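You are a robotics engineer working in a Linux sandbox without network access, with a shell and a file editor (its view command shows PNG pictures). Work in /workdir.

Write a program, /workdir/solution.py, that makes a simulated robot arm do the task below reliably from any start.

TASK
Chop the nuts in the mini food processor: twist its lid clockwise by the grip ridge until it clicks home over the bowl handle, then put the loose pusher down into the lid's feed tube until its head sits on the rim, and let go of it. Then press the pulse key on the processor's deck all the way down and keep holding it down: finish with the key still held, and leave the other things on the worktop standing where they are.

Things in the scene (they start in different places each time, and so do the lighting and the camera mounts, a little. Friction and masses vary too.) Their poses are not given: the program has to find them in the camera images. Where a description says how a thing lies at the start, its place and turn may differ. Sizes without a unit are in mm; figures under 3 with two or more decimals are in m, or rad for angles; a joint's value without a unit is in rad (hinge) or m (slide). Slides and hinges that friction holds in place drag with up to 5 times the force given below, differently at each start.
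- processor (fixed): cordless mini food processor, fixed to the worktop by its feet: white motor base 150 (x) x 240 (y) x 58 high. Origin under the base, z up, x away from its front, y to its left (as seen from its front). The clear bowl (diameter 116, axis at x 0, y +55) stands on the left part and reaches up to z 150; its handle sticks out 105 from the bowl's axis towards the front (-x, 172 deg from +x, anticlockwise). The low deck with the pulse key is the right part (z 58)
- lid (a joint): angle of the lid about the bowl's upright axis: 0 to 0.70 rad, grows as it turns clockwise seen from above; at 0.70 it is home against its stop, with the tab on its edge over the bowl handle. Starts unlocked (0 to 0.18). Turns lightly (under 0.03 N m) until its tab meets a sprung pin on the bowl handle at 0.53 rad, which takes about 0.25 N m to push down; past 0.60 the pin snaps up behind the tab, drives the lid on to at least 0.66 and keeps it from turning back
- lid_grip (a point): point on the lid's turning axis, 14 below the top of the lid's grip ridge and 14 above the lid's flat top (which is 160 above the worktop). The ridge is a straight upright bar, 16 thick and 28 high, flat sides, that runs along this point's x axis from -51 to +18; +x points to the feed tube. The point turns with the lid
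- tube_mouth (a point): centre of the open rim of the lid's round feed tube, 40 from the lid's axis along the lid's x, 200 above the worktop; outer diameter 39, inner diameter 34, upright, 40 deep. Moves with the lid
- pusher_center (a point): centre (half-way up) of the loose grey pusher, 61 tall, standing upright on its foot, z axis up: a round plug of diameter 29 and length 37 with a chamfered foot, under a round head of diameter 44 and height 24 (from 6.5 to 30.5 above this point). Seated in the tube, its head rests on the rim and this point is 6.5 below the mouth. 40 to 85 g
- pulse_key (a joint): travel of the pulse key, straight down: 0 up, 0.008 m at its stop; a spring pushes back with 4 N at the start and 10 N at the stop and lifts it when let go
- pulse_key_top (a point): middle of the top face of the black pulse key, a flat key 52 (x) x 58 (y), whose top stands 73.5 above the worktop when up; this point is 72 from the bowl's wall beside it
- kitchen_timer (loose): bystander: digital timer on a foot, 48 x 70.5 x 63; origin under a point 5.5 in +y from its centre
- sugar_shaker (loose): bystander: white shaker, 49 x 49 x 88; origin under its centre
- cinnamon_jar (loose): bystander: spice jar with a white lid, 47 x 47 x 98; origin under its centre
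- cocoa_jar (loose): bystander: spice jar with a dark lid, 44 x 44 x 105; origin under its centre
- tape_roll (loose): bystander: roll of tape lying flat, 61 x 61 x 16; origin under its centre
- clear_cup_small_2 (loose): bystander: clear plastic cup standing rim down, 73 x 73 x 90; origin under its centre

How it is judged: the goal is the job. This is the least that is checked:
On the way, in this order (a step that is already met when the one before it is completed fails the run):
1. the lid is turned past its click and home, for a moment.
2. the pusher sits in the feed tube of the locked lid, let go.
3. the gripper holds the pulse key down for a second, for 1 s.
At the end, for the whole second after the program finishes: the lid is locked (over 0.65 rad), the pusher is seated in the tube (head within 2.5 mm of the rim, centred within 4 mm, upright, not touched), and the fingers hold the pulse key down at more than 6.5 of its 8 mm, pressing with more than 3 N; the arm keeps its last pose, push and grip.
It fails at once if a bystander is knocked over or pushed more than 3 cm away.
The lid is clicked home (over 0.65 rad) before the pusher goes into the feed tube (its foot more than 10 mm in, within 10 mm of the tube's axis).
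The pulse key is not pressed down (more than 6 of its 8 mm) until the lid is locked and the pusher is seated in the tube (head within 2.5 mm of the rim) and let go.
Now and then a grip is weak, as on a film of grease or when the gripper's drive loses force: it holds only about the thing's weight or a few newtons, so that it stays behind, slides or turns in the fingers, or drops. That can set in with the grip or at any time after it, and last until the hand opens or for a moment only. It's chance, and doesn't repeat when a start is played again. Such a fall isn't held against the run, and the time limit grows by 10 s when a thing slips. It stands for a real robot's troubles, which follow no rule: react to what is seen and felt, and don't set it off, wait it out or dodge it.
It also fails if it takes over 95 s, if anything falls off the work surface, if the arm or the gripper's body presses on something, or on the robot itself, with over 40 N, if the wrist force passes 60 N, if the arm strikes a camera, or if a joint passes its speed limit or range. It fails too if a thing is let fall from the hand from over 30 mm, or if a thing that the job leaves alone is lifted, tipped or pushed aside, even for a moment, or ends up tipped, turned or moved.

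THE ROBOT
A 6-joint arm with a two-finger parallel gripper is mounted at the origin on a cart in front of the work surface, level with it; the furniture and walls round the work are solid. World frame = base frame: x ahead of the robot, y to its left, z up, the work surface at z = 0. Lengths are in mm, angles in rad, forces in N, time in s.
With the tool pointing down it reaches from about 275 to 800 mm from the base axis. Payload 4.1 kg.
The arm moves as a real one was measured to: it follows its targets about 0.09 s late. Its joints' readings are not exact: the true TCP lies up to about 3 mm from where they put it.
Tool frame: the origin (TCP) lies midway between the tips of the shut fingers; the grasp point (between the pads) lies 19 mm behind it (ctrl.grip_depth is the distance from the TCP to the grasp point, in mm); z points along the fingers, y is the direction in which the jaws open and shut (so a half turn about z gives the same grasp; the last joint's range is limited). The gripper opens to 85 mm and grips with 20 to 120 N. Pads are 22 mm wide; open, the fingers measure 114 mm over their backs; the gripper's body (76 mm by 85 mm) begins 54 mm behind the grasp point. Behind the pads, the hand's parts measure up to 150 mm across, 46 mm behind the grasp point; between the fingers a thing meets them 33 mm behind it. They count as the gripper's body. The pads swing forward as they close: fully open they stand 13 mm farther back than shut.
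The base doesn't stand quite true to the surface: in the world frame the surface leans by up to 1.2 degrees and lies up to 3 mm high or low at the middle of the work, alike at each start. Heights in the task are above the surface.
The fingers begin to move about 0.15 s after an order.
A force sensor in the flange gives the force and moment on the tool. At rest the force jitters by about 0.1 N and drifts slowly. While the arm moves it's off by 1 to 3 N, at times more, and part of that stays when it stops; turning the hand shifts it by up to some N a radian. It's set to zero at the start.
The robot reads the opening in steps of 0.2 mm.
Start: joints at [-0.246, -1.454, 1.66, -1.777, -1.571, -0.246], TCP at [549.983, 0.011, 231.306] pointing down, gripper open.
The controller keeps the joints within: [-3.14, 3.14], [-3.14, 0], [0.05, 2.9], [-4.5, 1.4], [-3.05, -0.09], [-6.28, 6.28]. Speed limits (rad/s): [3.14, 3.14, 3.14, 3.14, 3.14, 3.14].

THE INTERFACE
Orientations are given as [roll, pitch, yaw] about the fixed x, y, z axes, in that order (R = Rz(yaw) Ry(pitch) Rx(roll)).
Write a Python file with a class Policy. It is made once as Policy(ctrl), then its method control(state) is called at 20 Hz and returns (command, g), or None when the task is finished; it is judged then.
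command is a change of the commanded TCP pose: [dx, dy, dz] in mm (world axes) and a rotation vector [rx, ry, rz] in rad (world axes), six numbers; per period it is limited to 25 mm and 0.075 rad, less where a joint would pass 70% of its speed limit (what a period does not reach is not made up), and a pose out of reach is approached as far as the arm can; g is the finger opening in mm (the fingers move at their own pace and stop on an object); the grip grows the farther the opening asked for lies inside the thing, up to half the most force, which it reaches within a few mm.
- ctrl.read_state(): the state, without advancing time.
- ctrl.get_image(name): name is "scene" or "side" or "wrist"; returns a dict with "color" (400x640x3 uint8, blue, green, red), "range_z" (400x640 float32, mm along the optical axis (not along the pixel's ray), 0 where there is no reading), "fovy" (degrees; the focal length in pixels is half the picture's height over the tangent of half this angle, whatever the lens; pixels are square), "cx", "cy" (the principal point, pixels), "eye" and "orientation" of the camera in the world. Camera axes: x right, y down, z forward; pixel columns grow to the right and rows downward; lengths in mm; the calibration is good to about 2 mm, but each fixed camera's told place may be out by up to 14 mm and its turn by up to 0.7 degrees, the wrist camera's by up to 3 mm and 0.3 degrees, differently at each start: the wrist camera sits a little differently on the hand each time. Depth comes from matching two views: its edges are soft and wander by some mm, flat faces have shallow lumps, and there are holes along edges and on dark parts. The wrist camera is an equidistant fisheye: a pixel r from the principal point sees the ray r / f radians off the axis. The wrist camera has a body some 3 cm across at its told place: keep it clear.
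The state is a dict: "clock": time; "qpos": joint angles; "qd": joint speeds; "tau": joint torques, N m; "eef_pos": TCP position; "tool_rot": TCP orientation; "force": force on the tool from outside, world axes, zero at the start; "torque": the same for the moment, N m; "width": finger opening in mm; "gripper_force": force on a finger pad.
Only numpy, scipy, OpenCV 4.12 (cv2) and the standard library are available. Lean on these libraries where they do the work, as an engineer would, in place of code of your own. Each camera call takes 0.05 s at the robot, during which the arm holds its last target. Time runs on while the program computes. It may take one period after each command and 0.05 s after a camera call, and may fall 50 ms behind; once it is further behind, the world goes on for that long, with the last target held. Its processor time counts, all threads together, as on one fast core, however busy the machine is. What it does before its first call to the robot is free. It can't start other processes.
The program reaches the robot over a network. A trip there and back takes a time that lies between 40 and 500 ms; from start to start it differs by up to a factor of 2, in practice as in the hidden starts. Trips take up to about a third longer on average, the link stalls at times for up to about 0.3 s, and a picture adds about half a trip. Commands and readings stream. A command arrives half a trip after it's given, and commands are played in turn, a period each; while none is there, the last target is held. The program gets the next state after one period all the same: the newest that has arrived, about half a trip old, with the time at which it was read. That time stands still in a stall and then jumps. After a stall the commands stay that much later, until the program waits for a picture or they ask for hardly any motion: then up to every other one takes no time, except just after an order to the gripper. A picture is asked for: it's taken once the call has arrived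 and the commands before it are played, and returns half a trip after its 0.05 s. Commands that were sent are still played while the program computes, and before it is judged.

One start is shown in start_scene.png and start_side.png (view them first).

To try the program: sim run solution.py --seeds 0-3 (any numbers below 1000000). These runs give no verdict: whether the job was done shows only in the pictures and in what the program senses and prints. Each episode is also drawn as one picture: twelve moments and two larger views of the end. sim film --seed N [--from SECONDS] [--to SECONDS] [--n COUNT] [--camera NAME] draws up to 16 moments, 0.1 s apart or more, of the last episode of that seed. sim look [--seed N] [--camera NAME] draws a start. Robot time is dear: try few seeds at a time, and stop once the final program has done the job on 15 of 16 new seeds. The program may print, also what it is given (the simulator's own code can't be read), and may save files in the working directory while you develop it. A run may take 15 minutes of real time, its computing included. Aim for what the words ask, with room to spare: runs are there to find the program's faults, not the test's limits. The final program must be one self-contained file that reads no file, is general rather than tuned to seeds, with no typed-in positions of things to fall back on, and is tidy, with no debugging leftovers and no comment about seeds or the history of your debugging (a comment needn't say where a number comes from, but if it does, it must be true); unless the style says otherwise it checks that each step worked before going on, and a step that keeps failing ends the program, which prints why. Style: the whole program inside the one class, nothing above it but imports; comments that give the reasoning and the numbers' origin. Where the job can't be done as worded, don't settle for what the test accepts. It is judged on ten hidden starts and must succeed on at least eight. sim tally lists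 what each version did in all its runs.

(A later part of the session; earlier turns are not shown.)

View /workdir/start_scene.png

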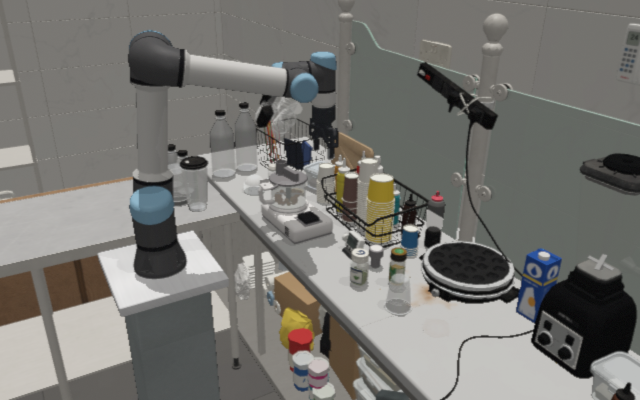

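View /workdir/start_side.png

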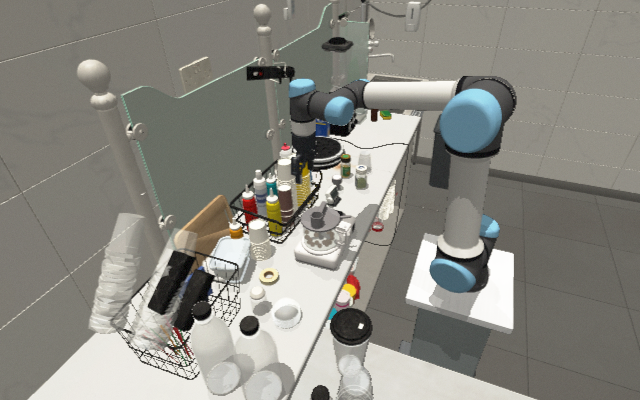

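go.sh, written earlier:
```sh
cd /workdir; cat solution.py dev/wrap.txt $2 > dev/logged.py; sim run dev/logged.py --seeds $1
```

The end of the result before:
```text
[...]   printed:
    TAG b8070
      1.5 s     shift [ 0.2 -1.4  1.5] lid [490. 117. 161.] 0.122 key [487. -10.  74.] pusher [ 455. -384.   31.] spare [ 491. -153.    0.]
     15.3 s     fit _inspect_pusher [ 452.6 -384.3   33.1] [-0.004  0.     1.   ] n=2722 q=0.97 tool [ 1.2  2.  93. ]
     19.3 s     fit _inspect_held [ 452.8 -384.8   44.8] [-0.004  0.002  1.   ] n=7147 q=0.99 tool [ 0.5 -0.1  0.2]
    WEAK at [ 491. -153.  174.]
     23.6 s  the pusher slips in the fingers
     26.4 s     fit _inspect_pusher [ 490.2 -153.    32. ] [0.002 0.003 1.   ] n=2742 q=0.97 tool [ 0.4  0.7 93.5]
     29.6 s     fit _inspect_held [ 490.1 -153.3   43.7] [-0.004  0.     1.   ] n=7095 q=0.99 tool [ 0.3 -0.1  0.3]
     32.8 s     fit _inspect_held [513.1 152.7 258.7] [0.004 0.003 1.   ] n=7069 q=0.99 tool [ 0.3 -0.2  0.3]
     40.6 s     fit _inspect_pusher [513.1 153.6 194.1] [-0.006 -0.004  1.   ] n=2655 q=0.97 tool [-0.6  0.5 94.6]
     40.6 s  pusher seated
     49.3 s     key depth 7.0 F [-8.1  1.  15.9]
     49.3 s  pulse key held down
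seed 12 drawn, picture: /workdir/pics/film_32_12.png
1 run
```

```bash
cd /workdir; sed -i "s/'6421d':(1,0.7)/'6421d':(1,0.9)/" dev/weak.txt; sh dev/go.sh 10 dev/weak.txt | grep -v "_find_st\|  lid"; sed -n 1,470p solution.py
```

```bash
cd /workdir; sed -n '470,$p' solution.py; awk 'length>120{print FILENAME": "FNR": "length}' solution.py
```

```text
seed 10: ran (27.39 s, 1.39 s of it while the program computed)
  peaks (forces smoothed over 0.04 s; joint_speed as a share of its limit): {'wrist_N': 10.19, 'joint_speed': 0.44}
  printed:
    TAG 6421d
      1.5 s     shift [ 3.   0.4 -1.3] lid [487.  58. 160.] 0.087 key [458. -68.  73.] pusher [ 538. -260.   31.] spare [ 451. -221.    0.]
     15.3 s     fit _inspect_pusher [ 535.9 -261.8   31.2] [-0.006  0.003  1.   ] n=2579 q=0.97 tool [ 2.6  0.3 94.5]
     19.8 s     fit _inspect_held [ 536.5 -261.8   42.6] [-0.002  0.007  1.   ] n=6803 q=0.99 tool [-0.6  0.1  0.7]
    WEAK at [ 536. -262.   89.]
     21.8 s  the pusher slips in the fingers
     24.1 s     fit _inspect_pusher None
     25.5 s     fit _inspect_pusher [ 454.  -208.2   19.2] [-0.741  0.638  0.209] n=2966 q=0.98 tool [-0.2 -0.2 95. ]
     26.0 s     fit _inspect_pusher [ 454.2 -208.6   19.1] [-0.742  0.639  0.204] n=2979 q=0.98 tool [-0.1 -0.6 95.1]
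     26.0 s  standing the pusher up
     26.0 s  stopped: there is no room for the hand
seed 10 drawn, picture: /workdir/pics/film_33_10.png
1 run
from types import SimpleNamespace

import cv2
import numpy as np
from scipy.optimize import least_squares
from scipy.spatial import cKDTree
from scipy.spatial.transform import Rotation


class Policy:
    """Locks the food processor's lid, seats the pusher and holds the pulse key down.

    The job is one generator that yields a command each period, so the steps read in order.
    A step that keeps failing raises RuntimeError, which ends the program with the reason.

    Everything is located with the wrist camera: it moves with the hand, so the error of the
    joint readings all but cancels. Poses are kept in the surface frame (z = height above the
    worktop, which leans in the base frame). Units are mm, rad, N, N m and s.
    """

    DT = 0.05
    UP = np.array([0.0, 0.0, 1.0])

    # From the task's description.
    LID_TOP, RIDGE_TOP, MOUTH, DECK, KEY_TOP = 160.0, 188.0, 200.0, 58.0, 73.5
    TUBE_OFFSET = 40.0      # lid axis to feed tube
    KEY_OFFSET = 130.0      # lid axis to key: the bowl's radius 58, plus 72
    KEY_TRAVEL = 8.0
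    LID_HOME = 0.70
    HALF_PUSHER = 30.5
    HEAD = 18.5             # pusher's centre to the middle of its head
    SEAT_DEPTH = 6.5        # seated pusher's centre below the mouth
    PLUG = 37.0
    OPEN = 85.0
    AROUND_HEAD = 62.0      # opening with 9 mm to spare on each side of the 44 mm head

    # Measured in wrist pictures: at lid angle 0 the ridge points 100 deg from the processor's x.
    LID_ZERO = np.radians(100)
    # Measured pressing the key against its stop: N of force per mm commanded beyond contact.
    STIFFNESS = 15.0

    # Top-view grid of 2 mm cells over the part of the worktop that the arm reaches.
    CELL = 2.0
    GRID_ORIGIN = np.array([250.0, -600.0])
    GRID_SHAPE = (275, 600)

    def __init__(self, ctrl):
        self.ctrl = ctrl
        self.state = None
        self.pos = self.rot = None                  # commanded TCP pose
        self.opening = self.OPEN
        self.lean, self.origin = Rotation.identity(), np.zeros(3)   # surface frame in the world
        self.camera_shift = np.zeros(3)             # true minus told camera place, tool frame
        self.rays = self.focal = None
        self.lookout = None                         # TCP place that overlooks the worktop
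        self.scene = self.scene_tree = None         # points of what stands still (no pusher)
        self.spare_place = None                     # middle of the bare patch of worktop by the processor
        self.lid = self.heading = None              # middle of the lid's top, direction of its x
        self.key = None
        self.pusher, self.axis = None, self.UP      # pusher's centre, direction from foot to head
        self.held = None                            # the same two in the tool frame, when gripped
        self.script = self._job()

    def control(self, state):
        self.state = state
        try:
            return next(self.script, None)
        except RuntimeError as reason:
            self._say(f"stopped: {reason}")
            return None

    def _say(self, text):
        print(f"{self.state['clock']:5.1f} s  {text}")

    def _job(self):
        yield from self._survey()
        yield from self._lock_lid()
        yield from self._seat_pusher()
        yield from self._hold_key()

    def _survey(self):
        """Calibrate the camera and find the worktop, lid, key and pusher."""
        self.pos, self.rot = self._measured_pose()
        # At the start the fingers hide the near part of the worktop: step back and up.
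        yield from self._move(self.pos + [-130, 0, 70])
        yield from self._settle()
        self._calibrate_camera()
        self._level(self._look().sound)
        self.pos, self.rot = self._measured_pose()
        self.lookout = self.pos
        view = self._look()
        self.lid, self.heading = self._fit_lid(view.all, *self._find_lid(view.all))
        self.key = self._find_key(view.sound, view.grey)
        seen = [view.sound]
        self.pusher = self._find_standing_pusher(view.sound)
        for side in (-250, 250):    # it may be hidden by a jar or lie outside the picture
            if self.pusher is None:
                yield from self._move(self.lookout + [0, side, 0])
                yield from self._settle()
                seen.append(self._look().sound)
                self.pusher = self._find_standing_pusher(seen[-1])
        if self.pusher is None:
            raise RuntimeError("the pusher is not seen")
        self._remember(np.vstack(seen))
        self.spare_place = self._find_spare_place(view.sound)

    # ------------------------------------------------------------------ lid

    def _lock_lid(self):
        yield from self._inspect_lid()
        for _ in range(4):
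            yield from self._twist()
            points = yield from self._inspect_lid()
            # A lid past the click rests at 0.66 or more, any other at 0.60 or less.
            if self._lid_angle() > 0.63:
                # Replace the ridge and tube as first seen by the turned ones.
                turned = (self._range(self.scene, self.lid) < 70) & (self.scene[:, 2] > self.LID_TOP + 4)
                self.scene = self.scene[~turned]
                self._remember(points)
                self._say(f"lid locked at {self._lid_angle():.2f} rad")
                return
            self._say(f"the lid only reached {self._lid_angle():.2f} rad")
        raise RuntimeError("the lid does not click home")

    def _inspect_lid(self):
        """Measure the lid from above the tube, where the open fingers frame it."""
        self.opening = self.OPEN
        yield from self._travel(self._mouth() + 40 * self.UP, self._across_ridge())
        yield from self._settle()
        view = self._look()
        self.lid, self.heading = self._fit_lid(view.all, self.lid, self.heading)
        return view.sound

    def _twist(self):
        """Grip the ridge, turn it until the stop is felt, let go and rise."""
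        start = self._lid_angle()
        # 10 mm behind the axis the fingers are well clear of the tube; the tips stay 7 above the lid.
        grip = self.lid - 10 * self._unit(self.heading) + 7 * self.UP
        self.opening = 40.0
        yield from self._move(grip + 45 * self.UP, self._across_ridge())
        if (yield from self._feel(grip, speed=50, limit=10)):
            yield from self._move(grip + 55 * self.UP)
            return
        # The fixed lid can't centre itself: close to just short of the 16 mm ridge, then squeeze
        # and let the arm give way sideways.
        self.opening = 20.0
        yield from self._wait(0.5)
        force0, moment0 = self._wrench()
        self.opening = 8.0
        for _ in range(14):
            yield self._command(self.pos + self._give_way(force0), self.rot)

        turned = 0.0
        while start + turned < self.LID_HOME + 0.08:    # 0.08 covers the picture's error and the lag
            force, moment = self._wrench()
            torque = (moment - moment0 + np.cross(self.pos - self.lid, force - force0) / 1000)[2]
            # Pin (0.25) and drag (up to 5 x 0.03) stay under 0.6 N m, so more is the stop.
            # Jaws prised well past the ridge's thickness mean that the lid stays behind.
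            if torque > 0.6 or self.state["width"] > 21:
                break
            step = (0.35 if start + turned < 0.62 else 0.1) * self.DT   # creep up to the stop
            turn = Rotation.from_rotvec(-step * self.UP)
            turned += step
            yield self._command(self.lid + turn.apply(self.pos - self.lid) + self._give_way(force0),
                                turn * self.rot)
        self.heading -= min(turned, self.LID_HOME - start)
        self.opening = 55.0
        yield from self._wait(0.7)
        yield from self._move(self.pos + 55 * self.UP)

    def _give_way(self, force0):
        """Sideways step that eases a side load, ignoring 2 N of sensor error.

        The gain removes about a tenth of the load a period: stable with the 0.25 s that was
        measured from command to reading, and with twice that.
        """
        force = (self._wrench()[0] - force0) * [1, 1, 0]
        return np.clip(0.1 / self.STIFFNESS * (force - np.clip(force, -2, 2)), -0.2, 0.2)

    def _lid_angle(self):
        processor_yaw = self._bearing(self.lid - self.key) - np.pi / 2      # key to bowl is its y axis
        return (processor_yaw + self.LID_ZERO - self.heading + np.pi) % (2 * np.pi) - np.pi

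    def _mouth(self):
        return self.lid + self.TUBE_OFFSET * self._unit(self.heading) + (self.MOUTH - self.LID_TOP) * self.UP

    def _seat(self):
        return self._mouth() - self.SEAT_DEPTH * self.UP

    def _across_ridge(self):
        """Hand down, jaws across the ridge, the camera looking along it towards the tube."""
        return self._down(self.heading - np.pi)

    # ------------------------------------------------------------------ pusher

    def _seat_pusher(self):
        """Look at the pusher and do what its pose calls for, until it is seen in its seat."""
        for _ in range(8):      # a fall takes four rounds to make good
            yield from self._inspect_pusher()
            miss = self.pusher - self._seat()
            # The tube leaves 2.5 mm of play; the rest of each bound is for the picture's error.
            if np.linalg.norm(miss[:2]) < 4 and abs(miss[2]) < 2 and self.axis[2] > np.cos(0.1):
                self._say("pusher seated")
                return
            if self.axis[2] > 0.75:
                yield from self._insert()
            elif self.axis[2] < -0.75:
                raise RuntimeError("the pusher stands on its head")
            elif self._range(self.pusher, self.spare_place) < 30 and self.axis @ self._inward() > 0.9:
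                yield from self._stand_up()
            else:
                yield from self._lay_ready()
        raise RuntimeError("the pusher does not get into its seat")

    def _inspect_pusher(self):
        """Measure the free pusher from close above; search for it if it isn't where expected."""
        self.opening = self.OPEN
        for _ in range(5):
            if self.pusher is None:
                yield from self._search()
            above = self.pusher + 95 * self.UP
            # Look from the turn in which it will be gripped, if that is known already.
            facing = self._across_ridge() if self.axis[2] > 0.75 else self._down(self.rot.as_euler("xyz")[2])
            pos, rot, _ = self._roomiest([(above, rot, self.OPEN) for rot in self._turns_of(facing, np.pi)])
            yield from self._travel(pos, rot)
            yield from self._settle()
            points = self._look().sound
            found = self._fit_pusher(self._new(points), self.pusher, self.axis)
            if found is None:
                nearby = self._find_fallen_pusher(self._new(points))
                self.pusher, self.axis = (None, self.UP) if nearby is None else nearby[:2]
                continue
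            self.pusher, self.axis = found[:2]
            if self.axis[2] < 0.75:     # on its side it may still be rolling
                yield from self._wait(0.3)
                again = self._fit_pusher(self._new(self._look().sound), self.pusher, self.axis)
                if again is None or np.linalg.norm(again[0] - self.pusher) > 1.5:
                    continue
            self._remember(points)
            return
        raise RuntimeError("the pusher is not seen at rest")

    def _search(self):
        """Find the fallen pusher among the points that are new since the scene was recorded."""
        # Tall things hide what is behind them, so look from both sides of the bowl.
        for y in (self.lid[1] - 100, self.lid[1] + 100, self.lid[1] - 250, self.lid[1] - 450):
            yield from self._travel([self.lookout[0], y, self.lookout[2]], self._down(0.0))
            yield from self._settle()
            found = self._find_fallen_pusher(self._new(self._look().sound))
            if found is not None:
                self.pusher, self.axis = found[:2]
                return
        raise RuntimeError("the pusher is lost from sight")

    def _insert(self):
        """Carry the upright pusher to the tube, lower it until its head meets the rim, and let go."""
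        # The TCP at the pusher's centre puts pad on the whole height of the head.
        aligned = self._swing(self.UP, self.axis) * self._across_ridge()
        if not (yield from self._pick([(self.pusher, rot, self.AROUND_HEAD) for rot in self._turns_of(aligned, np.pi)])):
            return
        # The foot hovers 28 mm over the mouth: as far as it can slide and still be held.
        hover = (self.PLUG + 28) * self.UP
        goal, rot = self._hand_for(self._seat() + hover, self.UP, self._across_ridge())
        # A fall from high up among the clutter can't be made good. So stay low as far as the bare
        # patch, rise there, and cross the processor by the shortest way.
        legs = [(goal, 400.0)]
        if self._range(self.pos, self.lid) > self.KEY_OFFSET + 45:      # beyond the deck's end
            legs[:0] = [([*self.spare_place[:2], self.pos[2]], 200.0), ([*self.spare_place[:2], goal[2]], 300.0)]
        for pos, speed in legs:
            if not (yield from self._carry(pos, rot, speed)):
                return
        for _ in range(3):
            # Pusher and tube are measured in the same picture, so the camera's errors cancel.
            view = yield from self._inspect_held()
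            if not view:
                yield from self._give_up_grip()
                return
            others = view.all[self._pusher_distance(view.all) > 6]
            self.lid, self.heading = self._fit_lid(others, self.lid, self.heading)
            seated, rot = self._hand_for(self._seat(), self.UP, self.rot)
            yield from self._move(seated + (self.PLUG + 4) * self.UP, rot)
            yield from self._settle()
            if not (yield from self._feel(seated + 3 * self.UP, speed=10, limit=4)):
                yield from self._feel(seated - 4 * self.UP, speed=4, limit=3)
            # Contact with the foot well down the tube is the head on the rim, even if it slid in the
            # grip; and if it slipped out over the mouth, it has probably dropped into its seat.
            if self.pos[2] - seated[2] < self.PLUG - 10 or self._jaws_empty():
                yield from self._let_go()
                self.pusher, self.axis = self._seat(), self.UP
                return
            self._say("the pusher caught on the rim")
            yield from self._move(seated + hover)
        raise RuntimeError("the pusher does not enter the tube")

    def _lay_ready(self):
        """Lay the fallen pusher on the bare patch, head towards the robot, for _stand_up."""
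        self._say("the pusher lies on its side: moving it into the open")
        yaw = self._bearing(self.axis)
        # Best is across the head. If it has rolled up against something, there may only be room to
        # take it end to end or by the plug, or to lean the hand. Each grip is: its place along the
        # axis, the TCP's depth beyond it (some 10 above the ground), the hand's turn, the opening.
        grips = [(self.HEAD, 12, self._down(yaw), self.AROUND_HEAD),
                 (0, 12, self._swing(self._unit(yaw), self.axis) * self._down(yaw + np.pi / 2), 79.0),
                 (-15, 8, self._down(yaw), 47.0)]
        options = []
        for lean in (0, 0.35, -0.35, 0.6, -0.6):
            for along, depth, upright, opening in grips:
                rot = upright * Rotation.from_rotvec([0, lean, 0])
                fingers = rot.apply(self.UP)
                # Leaning away from the robot, the wrist would swing into the tall things; leaning
                # over the head with a grip on the plug, the pads would land on the head.
                if fingers @ self._inward() < 0.25 and not (along < 0 and lean < 0):
                    pos = self.pusher + along * self.axis + depth * np.cos(lean) * fingers
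                    options += [(pos, either, opening) for either in self._both_ways(rot)]
        if not (yield from self._pick(options, enough=5.0)):
            return
        # A leaning hand must go on leaning towards the robot; the next round then turns the pusher.
        backwards = -self.rot.apply(self.UP)
        turn = self._bearing(self._inward()) - (self._bearing(backwards) if backwards[2] < np.cos(0.3) else yaw)
        # On foot and head it slopes by 0.2 rad (radii 14.5 and 22, 37 apart); its centre was measured 19 up.
        lying = self._unit(yaw + turn) * np.cos(0.2) + self.UP * np.sin(0.2)
        yield from self._set_down(19.0, lying, Rotation.from_rotvec(turn * self.UP) * self.rot)

    def _stand_up(self):
        """Stand the lying pusher on its foot.

        A hand that leans half-way between the pusher's axis and the vertical does that with a half
        turn of the wrist. It leans towards the robot, where nothing stands in the arm's way.
        """
        self._say("standing the pusher up")
        yaw = self._bearing(self.axis)
        lean = self._swing(self.UP, self.axis + self.UP)
        # The TCP 9 mm beyond the head's middle keeps the pads' corners about 10 above the worktop.
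        grip = self.pusher + self.HEAD * self.axis - 9 * lean.apply(self.UP)
        if not (yield from self._pick([(grip, rot, self.AROUND_HEAD) for rot in self._both_ways(lean * self._down(yaw))])):
            return
        # 45 mm more keeps the knuckles and the pusher's foot off the worktop during the half turn.
        yield from self._move(self.pos + 45 * self.UP)
        yield from self._move(self.pos, self.rot * Rotation.from_rotvec(np.pi * self.UP))
        yield from self._set_down(self.HALF_PUSHER, self.UP, self.rot)

    def _inward(self):
        return -self.spare_place / np.linalg.norm(self.spare_place)

    def _pick(self, options, enough=15.0):
        """Grip the pusher by the roomiest of the options and lift it; False if it didn't come along."""
        pos, rot, self.opening = self._roomiest(options, enough)
        back = -55 * rot.apply(self.UP)
        if (rot * self.rot.inv()).magnitude() > 0.1:    # turn first, high over the neighbours
            yield from self._move([*(pos + back)[:2], self.pos[2]], rot)
        yield from self._move(pos + back, rot)
        if (yield from self._feel(pos, speed=60, limit=10)):
            self._say("the fingers met something on the way to the pusher")
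            yield from self._move(pos + back)
            return False
        yield from self._settle()
        rest, clear = (self.pusher, self.axis), self.opening
        self.opening = clear - 32       # from 18 mm wider than the pusher to 14 inside it: the full grip
        yield from self._wait(0.6)
        self._note_held()
        centre, axis = self.held
        yield from self._move(self.pos + 12 * self.UP)
        view = yield from self._inspect_held()
        # Closing centres it along the jaws (tool y); any other shift or turn is a slip.
        if (view and np.linalg.norm((self.held[0] - centre)[::2]) < 4
                and self.held[1] @ axis > np.cos(0.25) and not self._grip_weak()):
            return True
        self._say("the pusher is not held firmly: gripping it anew")
        if view:
            lifted = max(self.pusher[2] - rest[0][2], 0)
            yield from self._feel(self.pos - lifted * self.UP, speed=10, limit=4)
        yield from self._let_go(clear)
        self.pusher, self.axis = rest
        return False

    def _note_held(self):
        self.held = self.rot.inv().apply([self.pusher - self.pos, self.axis])

    def _jaws_empty(self):
        return self.state["width"] < self.opening + 6       # the pusher stops them over 12 mm short

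    def _grip_weak(self):
        return self.state["gripper_force"] < 30     # a sound grip reads 60 N

    def _inspect_held(self):
        """Measure the pusher in the fingers and return the view; None if it is gone or badly turned."""
        yield from self._settle()
        view = self._look()
        if self._jaws_empty():
            return None
        points = self._new(view.sound)
        centre, axis = self.rot.apply(self.held)
        for slide in (0, 10, 20):       # it may have slid some way down
            found = self._fit_pusher(points, self.pos + centre - slide * self.UP, axis)
            if found is not None and found[1] @ axis > np.cos(0.5):
                self.pusher, self.axis = found[:2]
                self._note_held()
                return view
        return None

    def _hand_for(self, centre, axis, rot):
        """Hand pose nearest to the orientation rot that gives the held pusher this pose."""
        rot = self._swing(rot.apply(self.held[1]), axis) * rot
        return centre - rot.apply(self.held[0]), rot

    def _set_down(self, height, axis, rot):
        """Put the held pusher on the bare patch, its centre this high, and let go."""
        centre = self.spare_place + height * self.UP
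        if not (yield from self._carry(*self._hand_for(centre + 25 * self.UP, axis, rot))):
            return
        if not (yield from self._inspect_held()):
            yield from self._give_up_grip()
            return
        pos, rot = self._hand_for(centre, axis, self.rot)
        yield from self._move(pos + 4 * self.UP, rot)
        yield from self._settle()
        yield from self._feel(pos - 4 * self.UP, speed=6, limit=3)
        yield from self._let_go()
        self.pusher, self.axis = centre, axis

    def _carry(self, pos, rot, speed=200.0):
        """Travel with the pusher; False if it had to be given up on the way.

        If the grip weakens over bare worktop, stop and put the pusher down before it falls far.
        Anywhere else there is no better place for it than the goal, so go on.
        """
        while True:
            before = self.pos
            for command in self._travel(pos, rot, speed):
                yield command
                step, before = self.pos - before, self.pos
                if self._grip_weak() and self._bare_below(self.pos + 2 * step):
                    break
            else:
                return True
            for share in (0.8, 0.6, 0.4, 0.2):      # brake within two steps' length
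                yield self._command(self.pos + share * step, self.rot)
            if self._grip_weak():                   # it wasn't for a moment only
                yield from self._give_up_grip()
                return False

    def _bare_below(self, pos):
        """Room to put the pusher down: 50 mm for the fingers, 95 for the knuckles 80 up."""
        reach = self._range(self.scene, pos)
        return not np.any((reach < 50) | ((reach < 95) & (self.scene[:, 2] > 80)))

    def _give_up_grip(self):
        """Empty the hand after a slip. A pusher still in it is lowered by feel, not let fall."""
        self._say("the pusher slips in the fingers")
        if not self._jaws_empty():
            # Go fast only down to 75, clear of the pusher's 61 should it fall out and stand below.
            place = self.pos if self._bare_below(self.pos) else self.spare_place
            yield from self._travel([*place[:2], min(self.pos[2], 75)], self.rot)
            yield from self._feel(np.r_[place[:2], 10], speed=10, limit=4)
            yield from self._let_go()
        # Expect it below the hand: in the tube if that is there, or else on the worktop.
        over_tube = self._range(self.pos, self._seat()) < 120 and not self._bare_below(self.pos)
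        self.pusher = self._seat() if over_tube else np.r_[self.pos[:2], self.HALF_PUSHER]
        self.held, self.axis = None, self.UP

    def _let_go(self, opening=None):
        """Open, by 11 mm a side unless told otherwise, and back out along the fingers."""
        self.opening = opening or min(self.state["width"] + 22, self.OPEN)
        yield from self._wait(0.6)
        self.held = None
        yield from self._move(self.pos - 55 * self.rot.apply(self.UP))

    # ------------------------------------------------------------------ key

    def _hold_key(self):
```

```text
    def _hold_key(self):
        """Press the key to its stop with the shut fingers and stay there."""
        # With the camera away from the bowl, the hand's narrow side faces it.
        turns = self._turns_of(self._down(self._bearing(self.key - self.lid)), 0.5)
        rot = self._roomiest([(self.key - self.KEY_TRAVEL * self.UP, rot, 0.0) for rot in turns])[1]
        self.opening = self.OPEN
        yield from self._travel([*self.key[:2], self.pos[2]], rot)
        for _ in range(3):
            yield from self._settle()
            view = self._look()
            self.key = self._find_key(view.sound, view.grey)
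            above = self.pos
            self.opening = 0.0
            yield from self._move([*self.key[:2], above[2]])
            yield from self._move(self.key + 8 * self.UP, speed=200)
            yield from self._settle()
            if (yield from self._press()):
                self._say("pulse key held down")
                return
            self._say("the key did not go all the way down")
            yield from self._move(above)
            self.opening = self.OPEN
            yield from self._wait(0.8)
        raise RuntimeError("the pulse key does not stay down")

    def _press(self):
        """True once the key has been on its stop for 1.5 s (1 s is asked for)."""
        zero = self._wrench()[0][2]
        # The spring gives 10 N at the stop and the sensor may be 3 N off: 16 N is surely on the stop.
        aim, least = 16.0, 13.0
        yield from self._feel(self.key - 4 * self.UP, speed=10, limit=least)
        read_at = held_since = self.state["clock"]
        for _ in range(round(10 / self.DT)):
            push, depth, now = self._wrench()[0][2] - zero, self.key[2] - self.pos[2], self.state["clock"]
            if depth > self.KEY_TRAVEL + 6:
                return False
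            if not least < push < 2 * aim:
                held_since = now
            if now - held_since > 1.5:
                # The camera's heights are good to about 2 mm; stopping higher means something is in the way.
                return depth > self.KEY_TRAVEL - 3
            # Creep at 1.5 mm/s against the soft spring (7 N of overshoot in a delay of 0.3 s), then
            # trim the force as _give_way does. Stand still while the link stalls.
            step = 0.1 / self.STIFFNESS * (aim - push) if push > 11 else 0.075
            yield self._command(self.pos - step * (now > read_at) * self.UP, self.rot)
            read_at = now
        return False

    # ------------------------------------------------------------------ motion

    def _measured_pose(self):
        back = self.lean.inv()
        return (back.apply(self.state["eef_pos"] - self.origin),
                back * Rotation.from_euler("xyz", self.state["tool_rot"]))

    def _wrench(self):
        return self.lean.inv().apply([self.state["force"], self.state["torque"]])

    def _command(self, pos, rot):
        change = self.lean.apply([pos - self.pos, (rot * self.rot.inv()).as_rotvec()])
        self.pos, self.rot = np.array(pos, float), rot
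        return change.ravel(), self.opening

    def _wait(self, seconds):
        for _ in range(round(seconds / self.DT)):
            yield self._command(self.pos, self.rot)

    def _settle(self):
        """Wait until the readings show the arm at rest on its target, however late they come."""
        for _ in range(round(1.5 / self.DT)):
            yield self._command(self.pos, self.rot)
            pos, rot = self._measured_pose()
            if (np.linalg.norm(pos - self.pos) < 1 and (rot * self.rot.inv()).magnitude() < 0.005
                    and np.abs(self.state["qd"]).max() < 0.02):
                return
        # The controller drops what it can't reach: carry on from where the arm really is.
        self.pos, self.rot = pos, rot

    def _move(self, pos, rot=None, speed=300.0):
        yield from self._follow(np.array([self.pos, pos], float), self.rot if rot is None else rot, speed)

    def _follow(self, corners, rot, speed):
        """Run along a polyline and turn to rot meanwhile, starting and stopping smoothly."""
        rot0 = self.rot
        turn = (rot * rot0.inv()).as_rotvec()
        if abs(self.state["qpos"][5] + turn @ rot0.apply(self.UP)) > 5.5 and np.linalg.norm(turn) > 1:
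            turn *= 1 - 2 * np.pi / np.linalg.norm(turn)    # the last joint ends at 6.28: go the other way
        along = np.r_[0, np.cumsum(np.linalg.norm(np.diff(corners, axis=0), axis=1))]
        tilt = np.linalg.norm(np.cross(turn, rot0.apply(self.UP)))
        # Half-cosine profile. These speeds, with 1.2 rad/s about the fingers and 0.8 across them, keep the
        # joints under the 2.2 rad/s at which the controller cuts commands short; 1 m/s^2 adds only
        # a tenth to a load's weight.
        seconds = max(np.pi / 2 * max(along[-1] / speed, np.linalg.norm(turn) / 1.2, tilt / 0.8),
                      np.pi * np.sqrt(along[-1] / 2 / 1000), self.DT)
        count = int(np.ceil(seconds / self.DT))
        shares = (1 - np.cos(np.pi * np.arange(1, count + 1) / count)) / 2
        path = np.column_stack([np.interp(shares * along[-1], along, c) for c in corners.T])
        if len(corners) > 2:    # round the corners by averaging over five periods
            path = np.vstack([[self.pos] * 4, path, [path[-1]] * 4])
            path = np.lib.stride_tricks.sliding_window_view(path, 5, axis=0).mean(-1)
            shares = np.r_[shares, [1.0] * 4]
        for pos, share in zip(path, shares):
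            yield self._command(pos, Rotation.from_rotvec(share * turn) * rot0)

    def _travel(self, pos, rot, speed=300.0):
        """Go to a pose along a string pulled taut over everything on the way."""
        pos = np.asarray(pos, float)
        if self._range(pos, self.pos) < 25:
            yield from self._move(pos, rot, speed)
            return
        shares = np.linspace(0, 1, 30)
        line = self.pos + shares[:, None] * (pos - self.pos)
        # The lowest part is the fingertips or the pusher's foot; with the 20 of air below, that may slide by 27.
        hang = 0.0 if self.held is None else self.HALF_PUSHER + 7
        things = self.scene[::4]
        for point in line:
            reach = self._range(things, point)
            # Open fingers reach 57 from the TCP; knuckles and camera 100, from about 55 higher up.
            # Both get 20 mm of air, and sideways a little more than their reach.
            point[2] = max(point[2], things[reach < 65, 2].max(initial=-99) + hang + 20,
                           things[reach < 115, 2].max(initial=-99) - 35)
        corners = [0]
        while corners[-1] < len(line) - 1:      # upper hull: always take the steepest way on
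            k = corners[-1]
            slopes = (line[k + 1:, 2] - line[k, 2]) / (shares[k + 1:] - shares[k])
            corners.append(k + 1 + int(slopes.argmax()))
        yield from self._follow(np.vstack([self.pos, line[corners], pos]), rot, speed)

    def _feel(self, pos, speed, limit):
        """Go straight to pos; stop and return True if a force over the limit opposes the move,
        or if the held pusher is lost.

        Readings come late, so the command may lead the last one by only 0.3 s of travel (plus
        1 mm for the arm's sag): this bounds the overshoot into a contact even if the link stalls.
        """
        start, zero = self.pos, self._wrench()[0]
        length = np.linalg.norm(pos - start)
        if length < 0.1:
            return False
        direction, done = (pos - start) / length, 0.0
        for _ in range(round((3 * length / speed + 2) / self.DT)):
            reached = (self._measured_pose()[0] - start) @ direction
            if (zero - self._wrench()[0]) @ direction > limit or (self.held is not None and self._jaws_empty()):
                yield self._command(start + min(done, reached) * direction, self.rot)
                return True
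            if done >= length:
                return False
            done = max(done, min(done + speed * self.DT, reached + 0.3 * speed + 1, length))
            yield self._command(start + done * direction, self.rot)
        return True

    def _turns_of(self, rot, span):
        """rot turned about the fingers' axis by up to span either way, the smallest turns first."""
        angles = sorted(np.linspace(-span, span, 2 * round(span / 0.26) + 1), key=abs)
        return [rot * Rotation.from_rotvec(angle * self.UP) for angle in angles]

    def _both_ways(self, rot):
        """rot and its half turn, which grips the same way; the nearer one first."""
        return sorted((rot, rot * Rotation.from_rotvec(np.pi * self.UP)), key=lambda r: (r * self.rot.inv()).magnitude())

    def _roomiest(self, options, enough=15.0):
        """Of (place, orientation, opening)s, the first with enough room, or else the one with most."""
        rooms = []
        for pos, rot, opening in options:
            # What is lower than the TCP is the ground; shut fingers are meant to touch what they meet.
            lowest = pos[2] + (20 if opening == 0 else -3)
            near = self.scene[(self._range(self.scene, pos) < 220) & (self.scene[:, 2] > lowest)]
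            x, y, z = ((near[::2] - pos) @ rot.as_matrix()).T
            # The hand's sizes are the task's, rounded up; the camera's place is the told one. Each
            # part is drawn out backwards without end, which covers the way in.
            parts = [self._box(abs(x) - 13, abs(abs(y) - opening / 2 - 7) - 7.5, z),    # fingers
                     self._box(abs(x) - 20, abs(y) - 75, z + 57),                       # knuckles
                     self._box(np.hypot(x, y) - 45, z + 73),                            # body
                     self._box(np.hypot(x - 83, y + 20) - 22, z + 120)]                 # camera
            rooms.append(np.min(parts, initial=enough))
            if rooms[-1] >= enough:
                break
        if max(rooms) < 1:
            raise RuntimeError("there is no room for the hand")
        return options[int(np.argmax(rooms))]

    # ------------------------------------------------------------------ camera

    def _picture(self):
        """A wrist picture as points in the surface frame, their grey values, and which are sound."""
        image = self.ctrl.get_image("wrist")
        self.state = self.ctrl.read_state()
        depth = image["range_z"]
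        if self.rays is None:
            self.focal = depth.shape[0] / 2 / np.tan(np.radians(image["fovy"]) / 2)
            row, col = np.indices(depth.shape)
            x, y = (col - image["cx"]) / self.focal, (row - image["cy"]) / self.focal
            off_axis = np.maximum(np.hypot(x, y), 1e-9)     # equidistant fisheye
            stretch = np.tan(off_axis) / off_axis
            self.rays = np.dstack([x * stretch, y * stretch, np.ones_like(x)])
        # Soft edges smear points through the air behind an outline. A pixel is sound if the ranges
        # around it differ by under 9 pixel widths, as on faces up to about 75 deg oblique.
        distance = (depth * np.linalg.norm(self.rays, axis=2)).astype(np.float32)
        around = np.ones((3, 3), np.uint8)
        spread = cv2.dilate(distance, around) - cv2.erode(np.where(depth > 0, distance, np.inf), around)
        sound = spread < 9 * distance / self.focal
        valid = (depth > 0) & (depth < 800)
        camera = self.lean.inv() * Rotation.from_euler("xyz", image["orientation"])
        eye = self.lean.inv().apply(image["eye"] - self.origin) + self.rot.apply(self.camera_shift)
        points = (self.rays[valid] * depth[valid, None]) @ camera.as_matrix().T + eye
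        return points, cv2.cvtColor(image["color"], cv2.COLOR_BGR2GRAY)[valid], sound[valid]

    def _look(self):
        """A view without the robot's own hand: all points, the sound ones, and their grey values."""
        points, grey, sound = self._picture()
        x, y, z = ((points - self.pos) @ self.rot.as_matrix()).T
        beyond_pad = abs(y) - self.state["width"] / 2
        hand = (abs(x) < 45) & (abs(y) < 85) & (z < -42)
        hand |= (abs(x) < 16) & (beyond_pad > -2.5) & (beyond_pad < 22) & (z < 3)
        return SimpleNamespace(all=points[~hand], sound=points[sound & ~hand], grey=grey[sound & ~hand])

    def _calibrate_camera(self):
        """Find the camera's mounting error, up to 3 mm, from where it sees the open pads.

        Their inner faces lie evenly about tool y = 0, their near sides at x = 11 (half of 22),
        and their back ends a pad's length (twice grip_depth) plus 13 behind the TCP.
        """
        points = self._picture()[0]
        pos, rot = self._measured_pose()
        x, y, z = rot.inv().apply(points - pos).T
        half = self.state["width"] / 2
        pad = (z > -42) & (z < -22)     # the middle of the open pads' length
        faces = [y[pad & (abs(x) < 6) & (abs(y - side * half) < 6)] for side in (1, -1)]
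        if min(map(len, faces)) < 30:
            raise RuntimeError("the finger pads are not seen")
        middle = np.mean([np.median(face) for face in faces])
        within = abs(abs(y - middle) - half - 3) < 1.5      # inside a pad's thickness
        near_side = np.median(x[pad & within & (x > 4) & (x < 18)])
        back = -2 * self.ctrl.grip_depth - 13
        back_end = np.median(z[within & (abs(x - near_side + 10) < 7) & (abs(z - back) < 6)])
        self.camera_shift = np.array([11 - near_side, -middle, back - back_end])

    def _level(self, points):
        """Fit the worktop's plane, which is within 20 mm of z = 0, in ever narrower bands."""
        near = points[(abs(points[:, 2]) < 20) & (points[:, 0] > 300) & (abs(points[:, 1]) < 450)][::5]
        for band in (10, 5, 3, 2, 2):
            design = np.c_[near[:, :2], np.ones(len(near))]
            plane = np.linalg.lstsq(design, near[:, 2], rcond=None)[0]
            near = near[abs(design @ plane - near[:, 2]) < band]
        self.lean = self._swing(self.UP, [-plane[0], -plane[1], 1])
        self.origin = plane[2] * self.UP

    def _remember(self, points):
        """Add what stands on the worktop, except the pusher, to the recorded scene."""
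        points = points[(points[:, 0] > self.GRID_ORIGIN[0]) & (points[:, 2] > 6)]
        # A few smeared points pass as sound; unlike a surface's, they have hardly any neighbours.
        sixth = cKDTree(points, balanced_tree=False).query(points, k=[6], distance_upper_bound=6.0)[0][:, 0]
        points = self._new(points[np.isfinite(sixth) & (self._pusher_distance(points) > 12)])
        self.scene = points if self.scene is None else np.vstack([self.scene, points])
        self.scene_tree = cKDTree(self.scene, balanced_tree=False)

    def _new(self, points):
        """Points off the worktop and off the recorded scene by more than two views disagree."""
        points = points[points[:, 2] > 6]
        if self.scene is None:
            return points
        return points[np.isinf(self.scene_tree.query(points, distance_upper_bound=3.5)[0])]

    # ------------------------------------------------------------------ finding things

    def _cells(self, points):
        """Top view of the points, with the gaps between neighbouring ones closed."""
        index = np.floor((points[:, :2] - self.GRID_ORIGIN) / self.CELL).astype(int)
        index = index[((index >= 0) & (index < self.GRID_SHAPE)).all(1)]
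        cells = np.zeros(self.GRID_SHAPE, np.uint8)
        cells[index[:, 0], index[:, 1]] = 1
        return cv2.morphologyEx(cells, cv2.MORPH_CLOSE, np.ones((3, 3), np.uint8))

    def _place_of(self, index):
        return self.GRID_ORIGIN + (np.asarray(index) + 0.5) * self.CELL

    def _grid(self):
        return self._place_of(np.moveaxis(np.indices(self.GRID_SHAPE), 0, -1))

    def _ring_share(self, cells, inner, outer):
        """For each cell, the filled share of the ring with these radii around it."""
        reach = int(outer / self.CELL)
        radius = np.hypot(*np.mgrid[-reach:reach + 1, -reach:reach + 1]) * self.CELL
        ring = ((radius >= inner) & (radius <= outer)).astype(np.float32)
        return cv2.filter2D(cells.astype(np.float32), -1, ring / ring.sum(), borderType=cv2.BORDER_CONSTANT)

    def _peak(self, score):
        return self._place_of(np.unravel_index(score.argmax(), score.shape)), score.max()

    def _find_lid(self, points):
        """Roughly: a disc at the lid's height (radius 61 in the pictures), the ridge giving its turn."""
        z = points[:, 2]
        level = self._cells(points[abs(z - self.LID_TOP) < 4])
        centre, score = self._peak(self._ring_share(level, 0, 61) - self._ring_share(level, 65, 80))
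        offset, near = points[:, :2] - centre, self._range(points, centre) < 65
        ridge, rim = offset[near & (abs(z - self.RIDGE_TOP) < 3)], offset[near & (abs(z - self.MOUTH) < 7)]
        if score < 0.35 or min(len(ridge), len(rim)) < 10:
            raise RuntimeError("the lid is not seen")
        along = np.linalg.eigh(np.cov(ridge.T))[1][:, 1]
        along *= np.sign(np.median(rim @ along))
        return np.r_[centre, self.LID_TOP], self._bearing(along)

    def _fit_lid(self, points, centre, heading):
        """Exactly: fit the task's shapes of flat top, ridge and tube, leaving out the knurled edge.

        It needs the unsound points too: the walls that fix its turn are seen at a grazing angle.
        """
        height = points[:, 2] - centre[2]
        points = points[(height > -5) & (height < 46) & (self._range(points, centre) < np.where(height > 5, 68, 55))]
        if len(points) < 500:
            raise RuntimeError("the lid is not seen")
        points = points[::len(points) // 4000 + 1]

        def distance(pose):
            x, y, z = Rotation.from_rotvec(-pose[3] * self.UP).apply(points - pose[:3]).T
            ridge = self._box(abs(x + 16.5) - 34.5, abs(y) - 8, z - 28)
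            tube = self._box(abs(np.hypot(x - self.TUBE_OFFSET, y) - 18.25) - 1.25, z - 40)
            return np.minimum(z, np.minimum(ridge, tube))

        # A lid that stayed behind is not turned as expected: start from the best turn within its range.
        starts = [np.r_[centre, heading + turn] for turn in np.arange(-0.8, 0.85, 0.1)]
        pose = min(starts, key=lambda start: np.minimum(abs(distance(start)), 5).mean())
        for scale in (3.0, 0.6):    # first wide to pull in, then about the depth's noise
            fit = least_squares(distance, pose, loss="cauchy", f_scale=scale, x_scale=[1, 1, 1, 0.03], max_nfev=25)
            pose = fit.x
        if np.mean(abs(fit.fun) < 1.5) < 0.7:
            raise RuntimeError("the lid does not look as described")
        return pose[:3], pose[3]

    def _find_key(self, points, grey):
        """The middle of the patch at the key's height and distance that is darker than the deck."""
        around = abs(self._range(points, self.lid) - self.KEY_OFFSET) < 42      # half its diagonal is 39
        deck = np.median(grey[around & (abs(points[:, 2] - self.DECK) < 2)])
        top = around & (abs(points[:, 2] - self.KEY_TOP) < 4) & (grey < 0.6 * deck)
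        centre, score = self._peak(self._ring_share(self._cells(points[top]), 0, 32))
        if score < 0.4:
            raise RuntimeError("the pulse key is not seen")
        top &= self._range(points, centre) < 42
        return np.r_[self._place_of(np.argwhere(self._cells(points[top])).mean(0)), np.median(points[top, 2])]

    def _find_standing_pusher(self, points):
        """A disc of the head's size and height with nothing as high right around it, or None."""
        z = points[:, 2]
        level, raised = self._cells(points[abs(z - 2 * self.HALF_PUSHER) < 4]), self._cells(points[z > 45])
        centre = self._peak(self._ring_share(level, 0, 20) - 2 * self._ring_share(raised, 26, 34))[0]
        found = self._fit_pusher(points[z > 6], np.r_[centre, self.HALF_PUSHER], self.UP)
        return None if found is None else found[0]

    def _find_spare_place(self, points):
        """The place nearest the lid that is 95 mm (the hand's reach) from all things and from the edge."""
        bare = self._cells(points[abs(points[:, 2]) < 5])
        bare = cv2.morphologyEx(bare, cv2.MORPH_CLOSE, np.ones((31, 31), np.uint8))     # fills in the pusher
        bare[self._cells(self.scene[self.scene[:, 2] > 10]) > 0] = 0
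        room = self.CELL * cv2.distanceTransform(np.pad(bare[1:-1, 1:-1], 1), cv2.DIST_L2, 5)
        # Leaning the hand at 490 from the base was measured to fold the elbow to 2.67 of its 2.9 rad.
        room[self._range(self._grid(), (0, 0)) < 480] = 0
        return np.r_[self._peak(np.minimum(room, 95) - 0.1 * self._range(self._grid(), self.lid))[0], 0.0]

    def _find_fallen_pusher(self, points):
        """Try the pusher's shape, in every attitude, on the largest clumps of the points."""
        # It can rest on the worktop (61 high at most) or on the processor (240 long).
        points = points[(points[:, 2] < 70) | (self._range(points, (self.lid + self.key) / 2) < 130)]
        density = self._ring_share(self._cells(points), 0, 24)
        axes = [self.UP, -self.UP] + [self._unit(a) for a in np.arange(8) * np.pi / 4]
        for _ in range(4):
            place, share = self._peak(density)
            if share < 0.3:
                break
            density[self._range(self._grid(), place) < 45] = 0
            top = np.percentile(points[self._range(points, place) < 24, 2], 95)
            fits = [self._fit_pusher(points, np.r_[place, top - (self.HALF_PUSHER if axis[2] else 22)], axis, 500)
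                    for axis in axes]
            # A fit under something recorded earlier is just the far side of that thing.
            fits = [fit for fit in fits if fit is not None
                    and not np.any(self.scene[self._range(self.scene, fit[0]) < 10, 2] > fit[0][2] + 10)]
            if fits:
                return max(fits, key=lambda fit: fit[2])
        return None

    def _pusher_distance(self, points, centre=None, axis=None):
        """Signed distance from the pusher's surface: the task's head and plug."""
        if centre is None:
            centre, axis = self.pusher, self.axis
        offset = points - centre
        z = offset @ axis
        r = np.linalg.norm(offset - z[:, None] * axis, axis=1)
        return np.minimum(self._box(r - 22, abs(z - self.HEAD) - 12), self._box(r - 14.5, abs(z) - self.HALF_PUSHER))

    def _fit_pusher(self, points, centre, axis, samples=2000):
        """Centre, axis and count of matching points, from a start nearby; None if it isn't there."""
        sideways = self._swing(self.UP, axis).as_matrix()[:, :2]
        points = points[np.linalg.norm(points - centre, axis=1) < 60]

        def axis_of(pose):
            tilted = axis + sideways @ pose[3:]
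            return tilted / np.linalg.norm(tilted)

        def distance(pose, some):
            return self._pusher_distance(some, pose[:3], axis_of(pose))

        pose = np.r_[centre, 0, 0]
        for reach, scale in ((14, 3.0), (5, 0.5)):  # first wide to pull in, then about the depth's noise
            near = points[distance(pose, points) < reach]
            if len(near) < 150:
                return None
            pose = least_squares(distance, pose, args=(near[::len(near) // samples + 1],), loss="cauchy",
                                 f_scale=scale, x_scale=[1, 1, 1, 0.03, 0.03], max_nfev=25).x
        # Most points around it must lie on it, and cover a good part of it (the head's top is 1520 mm^2).
        misfit = distance(pose, points)
        matching = points[abs(misfit) < 1.5]
        area = 9 * len(np.unique(np.floor(matching / 3), axis=0))
        if len(matching) < 0.8 * np.sum(misfit < 8) or area < 1000:
            return None
        return pose[:3], axis_of(pose), len(matching)

    # ------------------------------------------------------------------ geometry

    @staticmethod
    def _unit(angle):
        return np.array([np.cos(angle), np.sin(angle), 0.0])

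    @staticmethod
    def _bearing(vector):
        return np.arctan2(vector[1], vector[0])

    @staticmethod
    def _down(yaw):
        return Rotation.from_euler("xyz", [np.pi, 0, yaw])

    @staticmethod
    def _swing(source, target):
        """The smallest rotation that takes one direction to another."""
        return Rotation.align_vectors([target], [source])[0]

    @staticmethod
    def _range(points, place):
        """Distance seen from above."""
        return np.hypot(points[..., 0] - place[0], points[..., 1] - place[1])

    @staticmethod
    def _box(*excess):
        """Signed distance from a box, given by how far each coordinate exceeds its bound."""
        excess = np.array(excess)
        return np.linalg.norm(np.maximum(excess, 0), axis=0) + np.minimum(excess.max(0), 0)
solution.py: 259: 121
solution.py: 335: 123
solution.py: 628: 121
```

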